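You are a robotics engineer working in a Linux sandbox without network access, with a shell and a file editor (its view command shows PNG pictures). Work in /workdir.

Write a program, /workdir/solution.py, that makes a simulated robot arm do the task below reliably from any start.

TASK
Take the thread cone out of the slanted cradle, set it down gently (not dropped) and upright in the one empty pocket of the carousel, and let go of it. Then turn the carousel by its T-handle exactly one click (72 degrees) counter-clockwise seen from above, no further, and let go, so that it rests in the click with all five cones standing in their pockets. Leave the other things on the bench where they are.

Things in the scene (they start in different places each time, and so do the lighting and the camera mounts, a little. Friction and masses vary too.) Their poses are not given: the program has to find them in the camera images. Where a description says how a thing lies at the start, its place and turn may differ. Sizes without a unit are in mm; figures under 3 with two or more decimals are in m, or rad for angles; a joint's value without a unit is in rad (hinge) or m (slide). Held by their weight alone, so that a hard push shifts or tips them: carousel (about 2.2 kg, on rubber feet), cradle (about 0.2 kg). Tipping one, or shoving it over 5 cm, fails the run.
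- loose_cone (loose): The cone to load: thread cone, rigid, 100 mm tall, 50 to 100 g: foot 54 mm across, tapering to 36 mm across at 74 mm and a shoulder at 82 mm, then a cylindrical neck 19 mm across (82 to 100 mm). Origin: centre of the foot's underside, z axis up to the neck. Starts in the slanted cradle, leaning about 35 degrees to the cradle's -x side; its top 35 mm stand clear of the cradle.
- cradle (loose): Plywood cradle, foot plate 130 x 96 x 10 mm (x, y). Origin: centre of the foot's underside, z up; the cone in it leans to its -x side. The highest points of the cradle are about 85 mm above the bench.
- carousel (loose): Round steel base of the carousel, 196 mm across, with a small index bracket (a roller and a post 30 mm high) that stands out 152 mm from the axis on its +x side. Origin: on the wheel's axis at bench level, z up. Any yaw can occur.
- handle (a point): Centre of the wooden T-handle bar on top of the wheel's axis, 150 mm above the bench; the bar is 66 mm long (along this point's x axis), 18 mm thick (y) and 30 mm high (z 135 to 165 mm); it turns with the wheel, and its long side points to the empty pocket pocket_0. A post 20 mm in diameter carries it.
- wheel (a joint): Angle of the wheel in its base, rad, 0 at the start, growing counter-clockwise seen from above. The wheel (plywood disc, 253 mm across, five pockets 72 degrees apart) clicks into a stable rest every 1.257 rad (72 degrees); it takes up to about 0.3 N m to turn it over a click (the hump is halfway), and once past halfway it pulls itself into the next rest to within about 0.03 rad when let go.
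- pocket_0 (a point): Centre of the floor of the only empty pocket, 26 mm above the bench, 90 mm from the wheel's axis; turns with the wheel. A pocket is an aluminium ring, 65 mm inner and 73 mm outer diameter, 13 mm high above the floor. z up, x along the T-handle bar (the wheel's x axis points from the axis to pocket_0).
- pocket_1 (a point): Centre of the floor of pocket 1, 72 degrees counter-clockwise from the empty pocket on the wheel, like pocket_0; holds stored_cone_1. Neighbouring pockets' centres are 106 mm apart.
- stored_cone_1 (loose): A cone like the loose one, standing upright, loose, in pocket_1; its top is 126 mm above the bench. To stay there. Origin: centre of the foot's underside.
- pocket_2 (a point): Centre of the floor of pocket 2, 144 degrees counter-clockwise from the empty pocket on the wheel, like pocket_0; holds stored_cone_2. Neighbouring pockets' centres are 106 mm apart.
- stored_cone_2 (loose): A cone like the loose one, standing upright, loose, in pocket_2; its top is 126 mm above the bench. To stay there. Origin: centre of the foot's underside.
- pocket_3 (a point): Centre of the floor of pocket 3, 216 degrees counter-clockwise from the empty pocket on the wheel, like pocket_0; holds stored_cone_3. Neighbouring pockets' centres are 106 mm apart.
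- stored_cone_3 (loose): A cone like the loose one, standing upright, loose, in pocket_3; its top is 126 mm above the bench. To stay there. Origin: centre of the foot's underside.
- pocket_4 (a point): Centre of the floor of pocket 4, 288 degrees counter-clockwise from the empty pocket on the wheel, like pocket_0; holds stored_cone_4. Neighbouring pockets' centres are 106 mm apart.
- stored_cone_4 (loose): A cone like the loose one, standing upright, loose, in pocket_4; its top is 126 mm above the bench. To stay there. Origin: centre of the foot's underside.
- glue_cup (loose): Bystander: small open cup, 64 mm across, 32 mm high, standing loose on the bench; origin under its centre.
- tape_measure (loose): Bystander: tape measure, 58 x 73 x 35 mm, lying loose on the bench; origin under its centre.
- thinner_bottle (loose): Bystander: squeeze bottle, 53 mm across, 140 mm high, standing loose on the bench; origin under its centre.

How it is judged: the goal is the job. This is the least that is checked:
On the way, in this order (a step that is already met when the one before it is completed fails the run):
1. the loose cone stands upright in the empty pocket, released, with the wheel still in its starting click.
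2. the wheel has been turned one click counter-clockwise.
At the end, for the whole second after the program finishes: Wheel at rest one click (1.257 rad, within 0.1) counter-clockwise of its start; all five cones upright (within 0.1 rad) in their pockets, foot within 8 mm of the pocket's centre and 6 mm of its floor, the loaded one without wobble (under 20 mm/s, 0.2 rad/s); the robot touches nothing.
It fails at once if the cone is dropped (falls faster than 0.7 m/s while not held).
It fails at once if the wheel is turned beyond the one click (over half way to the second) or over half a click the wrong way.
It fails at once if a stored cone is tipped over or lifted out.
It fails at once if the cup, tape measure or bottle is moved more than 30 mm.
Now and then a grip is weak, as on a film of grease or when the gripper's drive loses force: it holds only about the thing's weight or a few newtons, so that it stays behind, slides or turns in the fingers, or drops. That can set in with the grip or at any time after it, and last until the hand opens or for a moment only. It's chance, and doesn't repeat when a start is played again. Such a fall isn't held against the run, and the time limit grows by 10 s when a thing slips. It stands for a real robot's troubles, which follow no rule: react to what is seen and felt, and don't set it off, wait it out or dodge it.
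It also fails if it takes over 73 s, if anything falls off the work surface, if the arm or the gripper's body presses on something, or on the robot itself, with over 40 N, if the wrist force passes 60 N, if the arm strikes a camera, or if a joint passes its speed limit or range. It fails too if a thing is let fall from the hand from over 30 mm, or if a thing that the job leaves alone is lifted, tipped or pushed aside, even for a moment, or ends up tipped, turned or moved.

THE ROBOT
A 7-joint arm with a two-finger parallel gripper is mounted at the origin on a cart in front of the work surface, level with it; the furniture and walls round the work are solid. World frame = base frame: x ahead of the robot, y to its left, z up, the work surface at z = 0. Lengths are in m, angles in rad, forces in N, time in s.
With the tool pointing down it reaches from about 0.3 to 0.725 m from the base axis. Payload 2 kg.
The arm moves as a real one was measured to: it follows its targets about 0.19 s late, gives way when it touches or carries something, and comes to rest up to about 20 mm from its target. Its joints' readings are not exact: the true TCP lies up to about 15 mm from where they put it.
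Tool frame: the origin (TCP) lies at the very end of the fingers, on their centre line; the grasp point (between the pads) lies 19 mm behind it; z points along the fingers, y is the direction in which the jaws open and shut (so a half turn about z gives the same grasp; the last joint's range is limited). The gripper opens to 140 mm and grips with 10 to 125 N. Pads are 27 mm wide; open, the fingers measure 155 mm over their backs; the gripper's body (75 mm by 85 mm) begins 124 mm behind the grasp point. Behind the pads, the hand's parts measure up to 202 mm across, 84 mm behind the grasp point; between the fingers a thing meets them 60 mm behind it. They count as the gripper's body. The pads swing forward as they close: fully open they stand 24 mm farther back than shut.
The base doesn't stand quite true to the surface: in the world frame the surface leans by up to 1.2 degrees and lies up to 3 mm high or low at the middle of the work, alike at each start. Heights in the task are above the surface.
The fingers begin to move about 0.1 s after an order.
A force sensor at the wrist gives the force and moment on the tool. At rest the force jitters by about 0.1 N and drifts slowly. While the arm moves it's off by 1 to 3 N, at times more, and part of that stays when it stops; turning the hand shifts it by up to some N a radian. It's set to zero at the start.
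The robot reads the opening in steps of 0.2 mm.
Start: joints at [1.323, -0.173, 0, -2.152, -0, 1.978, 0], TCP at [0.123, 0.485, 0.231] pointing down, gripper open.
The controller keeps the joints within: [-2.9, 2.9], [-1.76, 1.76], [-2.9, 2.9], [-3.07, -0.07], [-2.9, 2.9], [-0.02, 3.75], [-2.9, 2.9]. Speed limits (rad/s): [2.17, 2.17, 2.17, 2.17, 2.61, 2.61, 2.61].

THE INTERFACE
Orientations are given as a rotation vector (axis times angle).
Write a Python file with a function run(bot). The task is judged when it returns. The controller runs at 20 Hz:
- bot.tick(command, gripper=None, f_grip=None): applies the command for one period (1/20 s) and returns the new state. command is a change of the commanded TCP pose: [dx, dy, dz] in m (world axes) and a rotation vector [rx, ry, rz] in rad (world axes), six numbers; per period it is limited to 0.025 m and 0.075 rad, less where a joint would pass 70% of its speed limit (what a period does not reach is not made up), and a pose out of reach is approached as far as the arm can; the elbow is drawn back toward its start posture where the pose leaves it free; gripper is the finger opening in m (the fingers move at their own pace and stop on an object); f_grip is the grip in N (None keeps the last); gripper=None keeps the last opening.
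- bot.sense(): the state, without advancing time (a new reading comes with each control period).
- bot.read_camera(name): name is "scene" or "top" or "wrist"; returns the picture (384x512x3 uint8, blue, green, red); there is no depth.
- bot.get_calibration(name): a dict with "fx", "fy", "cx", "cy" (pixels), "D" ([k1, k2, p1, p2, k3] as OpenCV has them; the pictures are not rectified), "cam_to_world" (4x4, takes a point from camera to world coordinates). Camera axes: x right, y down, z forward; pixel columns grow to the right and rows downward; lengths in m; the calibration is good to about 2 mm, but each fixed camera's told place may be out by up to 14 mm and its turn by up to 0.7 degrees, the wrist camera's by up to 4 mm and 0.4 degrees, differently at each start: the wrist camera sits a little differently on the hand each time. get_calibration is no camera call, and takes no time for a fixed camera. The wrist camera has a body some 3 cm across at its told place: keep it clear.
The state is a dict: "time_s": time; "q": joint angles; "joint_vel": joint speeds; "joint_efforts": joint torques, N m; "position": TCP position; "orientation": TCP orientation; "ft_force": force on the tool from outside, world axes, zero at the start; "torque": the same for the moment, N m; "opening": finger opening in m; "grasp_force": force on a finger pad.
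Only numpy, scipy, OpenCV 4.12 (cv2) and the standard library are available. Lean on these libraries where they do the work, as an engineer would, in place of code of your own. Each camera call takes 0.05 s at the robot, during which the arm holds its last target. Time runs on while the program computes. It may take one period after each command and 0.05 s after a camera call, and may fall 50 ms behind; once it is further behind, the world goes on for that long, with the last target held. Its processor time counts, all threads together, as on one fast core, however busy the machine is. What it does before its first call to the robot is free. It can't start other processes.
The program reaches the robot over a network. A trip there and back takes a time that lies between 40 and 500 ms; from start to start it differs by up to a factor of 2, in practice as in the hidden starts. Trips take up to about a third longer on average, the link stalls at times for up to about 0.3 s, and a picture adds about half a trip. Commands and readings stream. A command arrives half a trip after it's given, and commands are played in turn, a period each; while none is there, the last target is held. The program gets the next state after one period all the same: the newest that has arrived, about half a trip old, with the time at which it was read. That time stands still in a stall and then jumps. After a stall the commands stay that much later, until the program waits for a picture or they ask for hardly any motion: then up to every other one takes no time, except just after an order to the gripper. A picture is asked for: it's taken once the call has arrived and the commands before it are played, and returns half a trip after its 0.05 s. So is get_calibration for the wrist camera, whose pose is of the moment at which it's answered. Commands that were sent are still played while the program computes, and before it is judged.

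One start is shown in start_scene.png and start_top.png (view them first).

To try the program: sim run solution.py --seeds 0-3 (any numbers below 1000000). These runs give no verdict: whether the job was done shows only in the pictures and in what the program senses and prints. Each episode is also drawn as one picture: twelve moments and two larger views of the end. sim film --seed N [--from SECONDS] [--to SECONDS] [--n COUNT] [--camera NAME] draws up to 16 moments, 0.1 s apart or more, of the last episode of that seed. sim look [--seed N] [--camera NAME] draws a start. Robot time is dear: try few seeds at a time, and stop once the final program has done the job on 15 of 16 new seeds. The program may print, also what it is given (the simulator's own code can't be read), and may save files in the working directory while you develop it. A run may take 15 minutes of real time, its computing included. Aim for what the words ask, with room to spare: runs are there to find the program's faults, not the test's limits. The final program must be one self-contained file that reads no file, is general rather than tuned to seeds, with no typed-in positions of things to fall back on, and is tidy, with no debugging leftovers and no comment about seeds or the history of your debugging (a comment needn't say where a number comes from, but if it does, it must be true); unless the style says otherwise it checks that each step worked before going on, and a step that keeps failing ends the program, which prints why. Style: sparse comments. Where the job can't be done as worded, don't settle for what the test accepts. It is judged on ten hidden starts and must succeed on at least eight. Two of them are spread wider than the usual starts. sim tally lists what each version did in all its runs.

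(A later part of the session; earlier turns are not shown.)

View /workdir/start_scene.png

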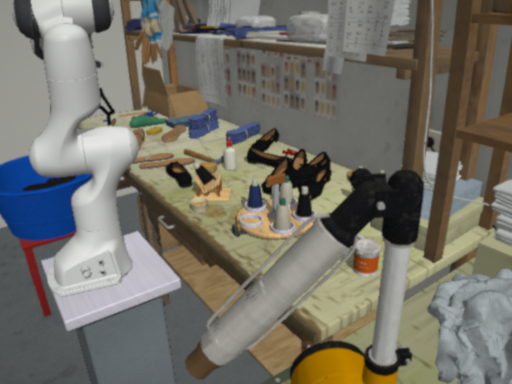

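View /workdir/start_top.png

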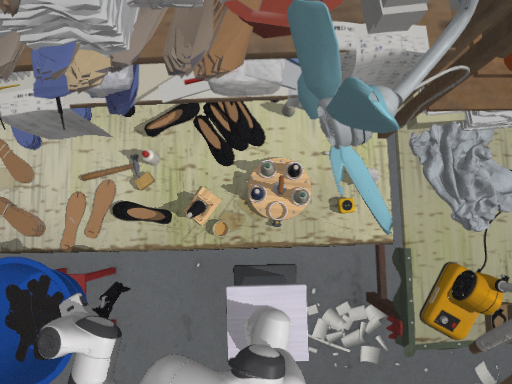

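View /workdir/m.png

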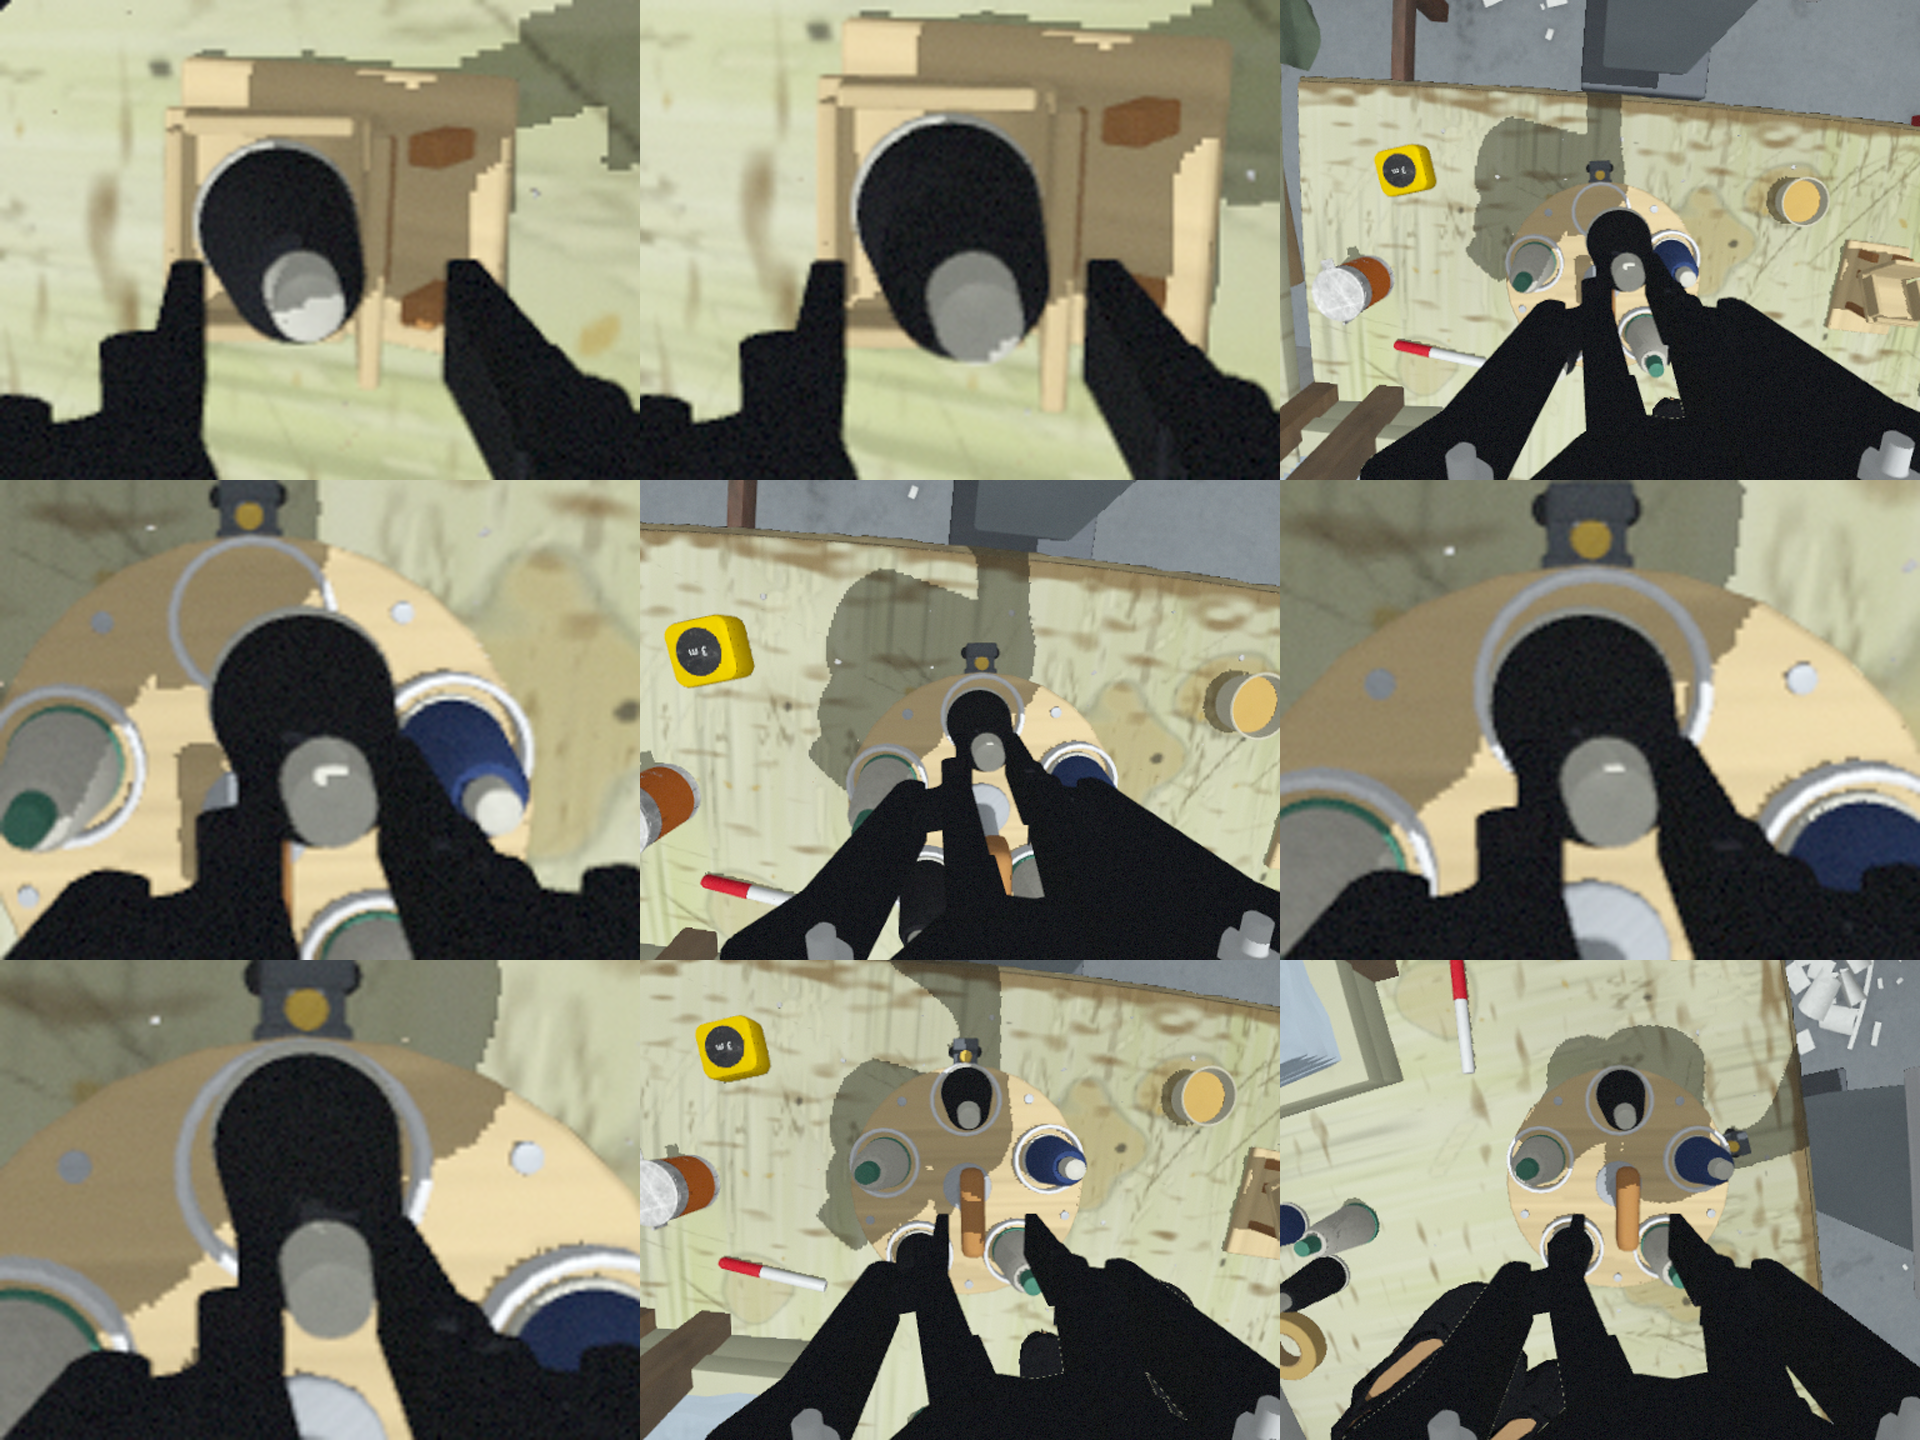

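```bash
cd /workdir; cat > ident.py <<'E'
import pickle,numpy as np,glob
from scipy.spatial.transform import Rotation as Rot
np.set_printoptions(precision=3,suppress=True,linewidth=220)
DH=[(0,.333,0),(0,0,-np.pi/2),(0,.316,np.pi/2),(.0825,0,np.pi/2),(-.0825,.384,-np.pi/2),(0,0,np.pi/2),(.088,0,np.pi/2)]
def frames(q):
    T=np.eye(4);out=[]
    for (a,d,al),t in zip(DH,q):
        c,s,ca,sa=np.cos(t),np.sin(t),np.cos(al),np.sin(al)
        T=T@np.array([[c,-s,0,a],[s*ca,c*ca,-sa,-d*sa],[s*sa,c*sa,ca,d*ca],[0,0,0,1]]);out.append(T)
    return np.array(out)
def jac(q,p):
    F=frames(q);return np.r_[np.cross(F[:,:3,2],p-F[:,:3,3]).T,F[:,:3,2].T]
def greg(q):
    F=frames(q);Y=np.zeros((7,28))
    for k in range(7):
        for j in range(k+1):
            z=F[j,:3,2];Y[j,4*k]=np.cross(z,F[k,:3,3]-F[j,:3,3])[2];Y[j,4*k+1:4*k+4]=np.cross(z,F[k,:3,:3].T)[:,2]
    return Y
def load():
    R=[]
    for f in sorted(glob.glob('data/p_*')):
        R.append([(l[0],Rot.from_rotvec(l[1]),l[2]) for l in pickle.load(open(f,'rb'))[0]])
    for f in ('data/r_385380.pkl','data/r_375434.pkl'):
        T=pickle.load(open(f,'rb'))['ticks'];tr=np.zeros(6);r=[]
        for g,t,s,_ in T:
            r.append((g[0]+tr[:3],Rot.from_rotvec(tr[3:])*Rot.from_rotvec(g[1]),s));tr=t
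        R.append(r)
    return R
if __name__=='__main__':
    R=load()
    for c,r,s in R[2][::150]:
        F=frames(s['q'])[-1];print(F[:3,:3].T@(s['position']-F[:3,3])*1000,Rot.from_matrix(F[:3,:3].T@Rot.from_rotvec(s['orientation']).as_matrix()).as_rotvec())
    A=[];b=[];V=[];E=[];JJ=[]
    for r in R:
        for i in range(3,len(r)):
            s=r[i][2];c,o,_=r[i-2]
            if s['time_s']-r[i-3][2]['time_s']>.18 or s['time_s']==r[i-1][2]['time_s'] or np.linalg.norm(s['ft_force'])>2 or s['opening']<.018 :continue
            A.append(greg(s['q']));b.append(s['joint_efforts']);V.append(s['joint_vel']);J=jac(s['q'],s['position']);JJ.append(J)
            E.append(np.r_[c-s['position'],(o*Rot.from_rotvec(s['orientation']).inv()).as_rotvec()])
    A,b,V,E,JJ=map(np.array,(A,b,V,E,JJ));pickle.dump((A,b,V,E,JJ),open('data/id.pk','wb'))
    m=(np.abs(V)>.015)&(np.abs(V).max(1,keepdims=True)<.6)
    X=np.concatenate([A,np.sign(V)[:,:,None]*np.eye(7),V[:,:,None]*np.eye(7)],2)
    th=np.linalg.lstsq(X[m],b[m],rcond=1e-5)[0];print('fr',th[28:35],'visc',th[35:]);res=X@th-b;print([res[m[:,j],j].std().round(3) for j in range(7)])
    for c,o,s in [x for x in R[3] if 0][:0]:pass
    r=R[2]
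    for i in range(len(r)):
        s=r[i][2]
        if 29.5<s['time_s']<33 and i%2:
            c,o,_=r[i-2];e=np.r_[c-s['position'],(o*Rot.from_rotvec(s['orientation']).inv()).as_rotvec()]
            print((np.linalg.pinv(jac(s['q'],s['position']))@e*1000).round(1),(s['joint_efforts']-greg(s['q'])@th[:28]).round(2),(s['joint_vel']*1000).round())
E
python3 ident.py
```

```text
[ -0.     -0.    350.866] [ 0. -0. -0.]
[  0.     -0.    350.866] [0. 0. 0.]
[  0.     -0.    350.866] [ 0.  0. -0.]
[  0.     -0.    350.866] [ 0.  0. -0.]
[  0.     -0.    350.866] [0. 0. 0.]
fr [1.134 1.134 0.576 0.951 0.799 0.635 0.358] visc [-0.751  0.089  1.013 -0.193  0.071 -0.217  0.081]
[np.float64(0.618), np.float64(0.741), np.float64(0.524), np.float64(0.51), np.float64(0.091), np.float64(0.094), np.float64(0.059)]
[ -4.9 -19.1  -6.5 -27.4  11.4  34.6 -30.5] [-0.83 -0.71 -1.18 -1.1   0.4   0.58 -0.33] [  0.  -2.  -2. -23.  -0.  50. -25.]
[ -5.1 -17.6  -6.6 -36.9  10.9  46.1 -30.8] [-0.81 -0.29 -1.17 -1.28  0.38  0.53 -0.3 ] [ -1.  -3.  -6. -58.   1.  93. -27.]
[ -5.1 -13.5  -6.7 -45.3  10.4  57.4 -30.4] [-0.83  0.12 -1.18 -1.53  0.3   0.57 -0.36] [  -0.    1.   -9. -115.    1.  157.  -29.]
[ -5.1  -6.9  -6.6 -47.9  10.   64.2 -29.7] [-0.84  0.68 -1.1  -1.38  0.33  0.5  -0.38] [  -0.    0.   -9. -174.    1.  212.  -29.]
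[ -5.    2.   -6.5 -44.7   9.7  67.5 -29.1] [-0.83  1.29 -1.2  -1.23  0.27  0.58 -0.42] [   1.    1.   -9. -213.   -1.  244.  -24.]
[ -5.   11.9  -6.4 -37.5   9.4  68.2 -28.7] [-0.99  1.92 -1.14 -1.19  0.43  0.54 -0.39] [   0.   15.   -7. -217.   -0.  259.  -23.]
[ -5.   19.1  -6.4 -28.7   9.1  65.1 -28.4] [-0.83  1.87 -1.13 -1.07  0.25  0.6  -0.44] [  -0.   53.   -5. -191.    0.  261.  -19.]
[ -5.3  27.6  -6.6 -38.9   8.7  84.2 -29.5] [-0.83  1.87 -1.13 -1.07  0.25  0.6  -0.44] [  -0.   53.   -5. -191.    0.  261.  -19.]
[ -5.2  20.7  -6.  -13.1   8.9  50.7 -27.6] [-0.97  0.7  -1.16 -0.23  0.23  0.64 -0.34] [  -0.   92.   -6. -104.   -1.  186.  -14.]
[ -5.3  16.2  -5.7  -8.9   8.9  44.  -27.4] [-0.9   0.16 -1.16 -0.22  0.33  0.7  -0.4 ] [ -0.  60.  -1. -38.   1.  80.  -6.]
[ -5.3  14.1  -5.5  -2.5   8.6  33.9 -26.2] [-0.94  1.32 -1.19 -1.05  0.26  0.63 -0.45] [ -0.  30.  -2. -33.  -1.  86.  -8.]
[ -5.2  14.9  -5.3   5.4   8.   24.3 -24.7] [-0.91  1.38 -1.23 -0.82  0.27  0.52 -0.33] [ -0.  26.  -2. -35.  -0.  68.  -6.]
[ -5.1  18.8  -5.2  12.9   7.   19.3 -23.3] [-0.9   1.1  -1.13 -0.61  0.32  0.61 -0.35] [-2. 22. -2. -9. -1. 27.  1.]
[ -5.1  24.5  -5.2  19.    5.7  17.3 -21.8] [-0.99  1.31 -1.16 -0.61  0.26  0.62 -0.32] [-1. 11.  1. -1. -2. 10. -0.]
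[ -5.1  30.7  -5.1  25.4   4.4  15.4 -20.3] [-1.    1.55 -1.15 -0.39  0.21  0.55 -0.31] [-1.  9.  1. -1.  0. 10. -2.]
[ -5.1  35.6  -5.1  31.8   3.1  12.5 -18.7] [-0.99  1.74 -1.13 -0.15  0.08  0.56 -0.24] [-0. 21. -0. -0.  0. 16.  0.]
[ -5.1  39.   -5.   38.2   1.7   8.7 -17.2] [-0.9   1.61 -1.11  0.35  0.1   0.53 -0.28] [-1. 35. -1. -2.  1. 21. -1.]
[ -5.   40.4  -4.9  44.3   0.4   4.2 -15.6] [-0.96  1.48 -1.1   0.78 -0.04  0.56 -0.22] [-0. 44. -1. 13. -1. 11. -0.]
[ -5.   40.1  -4.8  48.1  -0.9   0.7 -14.1] [-0.99  1.39 -1.18  0.75 -0.11  0.6  -0.18] [-0. 53. -1. 40.  0. -1.  1.]
[ -4.9  38.9  -4.7  50.5  -2.2  -2.9 -12.5] [-1.04  1.38 -1.17  0.65 -0.11  0.47 -0.27] [-1. 55. -1. 53. -1. -1. -1.]
[ -4.7  34.6  -4.6  49.7  -3.5  -6.7 -11. ] [-0.96  1.41 -1.16  0.74 -0.17  0.33 -0.17] [-0. 53. -2. 57. -1. -0.  1.]
[ -4.6  29.4  -4.5  47.2  -4.8 -10.4  -9.4] [-0.93  1.27 -1.14  0.6  -0.18  0.27 -0.11] [ 0. 45. -0. 57.  1. -1.  0.]
[ -4.4  24.   -4.4  43.7  -6.1 -14.   -7.9] [-0.89  1.33 -1.09  0.66 -0.25  0.03 -0.15] [-0. 36. -0. 52.  1. -1.  0.]
[ -4.2  18.7  -4.4  40.   -7.4 -17.5  -6.4] [-1.01  1.23 -1.15  0.64 -0.25  0.08 -0.14] [ 1. 25. -0. 48.  1. -1. -2.]
[ -4.1  14.2  -4.3  38.   -8.7 -21.   -4.8] [-1.01  1.23 -1.15  0.64 -0.25  0.08 -0.14] [ 1. 25. -0. 48.  1. -1. -2.]
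[ -4.    9.9  -4.3  29.1  -9.3 -22.8  -4.1] [-0.91  1.22 -1.16  0.51 -0.42 -0.34 -0.05] [-1.  1. -1. 18.  0.  0. -1.]
[ -3.9   7.2  -4.2  25.3 -10.  -24.6  -3.3] [-0.92  0.71 -1.05  0.57 -0.34 -0.46 -0.07] [ 0. -1.  1. 11.  0.  1.  0.]
[ -3.7   2.4  -4.1  20.4 -11.3 -28.3  -1.7] [-0.92  0.52 -1.14  0.59 -0.47 -0.49 -0.01] [-1. -1.  0.  1. -1.  0. -1.]
[ -3.4  -1.9  -4.   16.3 -12.7 -32.1   0. ] [-0.85  0.3  -1.09  0.4  -0.55 -0.68  0.01] [ 0.  0. -1. -0. -0. -2.  1.]
[ -3.2  -6.1  -3.9  12.2 -14.  -34.4   1.7] [-0.82  0.04 -1.04  0.28 -0.57 -0.62  0.06] [ -0.  -1.   0.   0.  -1. -29.   0.]
[ -2.9 -10.3  -3.7   8.  -15.4 -34.9   3.4] [-0.8  -0.24 -1.06  0.15 -0.62 -0.62  0.13] [ -0.  -1.   1.  -0.   0. -41.  -0.]
[ -2.7 -15.2  -3.6   3.  -16.7 -32.7   5. ] [-0.75 -0.65 -1.06 -0.04 -0.69 -0.65  0.03] [  1.  -0.  -0.   1.   1. -43.  -0.]
[ -2.5 -20.5  -3.6  -2.8 -18.  -30.1   6.5] [-0.67 -0.73 -0.99 -0.1  -0.77 -0.68  0.03] [  1.  -1.  -1.  -1.   1. -47.   0.]
[ -2.4 -22.6  -3.5  -5.6 -18.6 -25.6   7.2] [-0.68 -0.92 -0.93 -0.37 -0.8  -0.69  0.11] [  0. -10.  -0.  -0.  -1. -49.  -0.]
[ -2.4 -21.   -3.5  -5.6 -18.6 -21.    7.1] [-0.67 -0.88 -0.9  -0.84 -0.92 -0.66  0.16] [ -1. -21.  -1.  -0.  -1. -42.   1.]
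```

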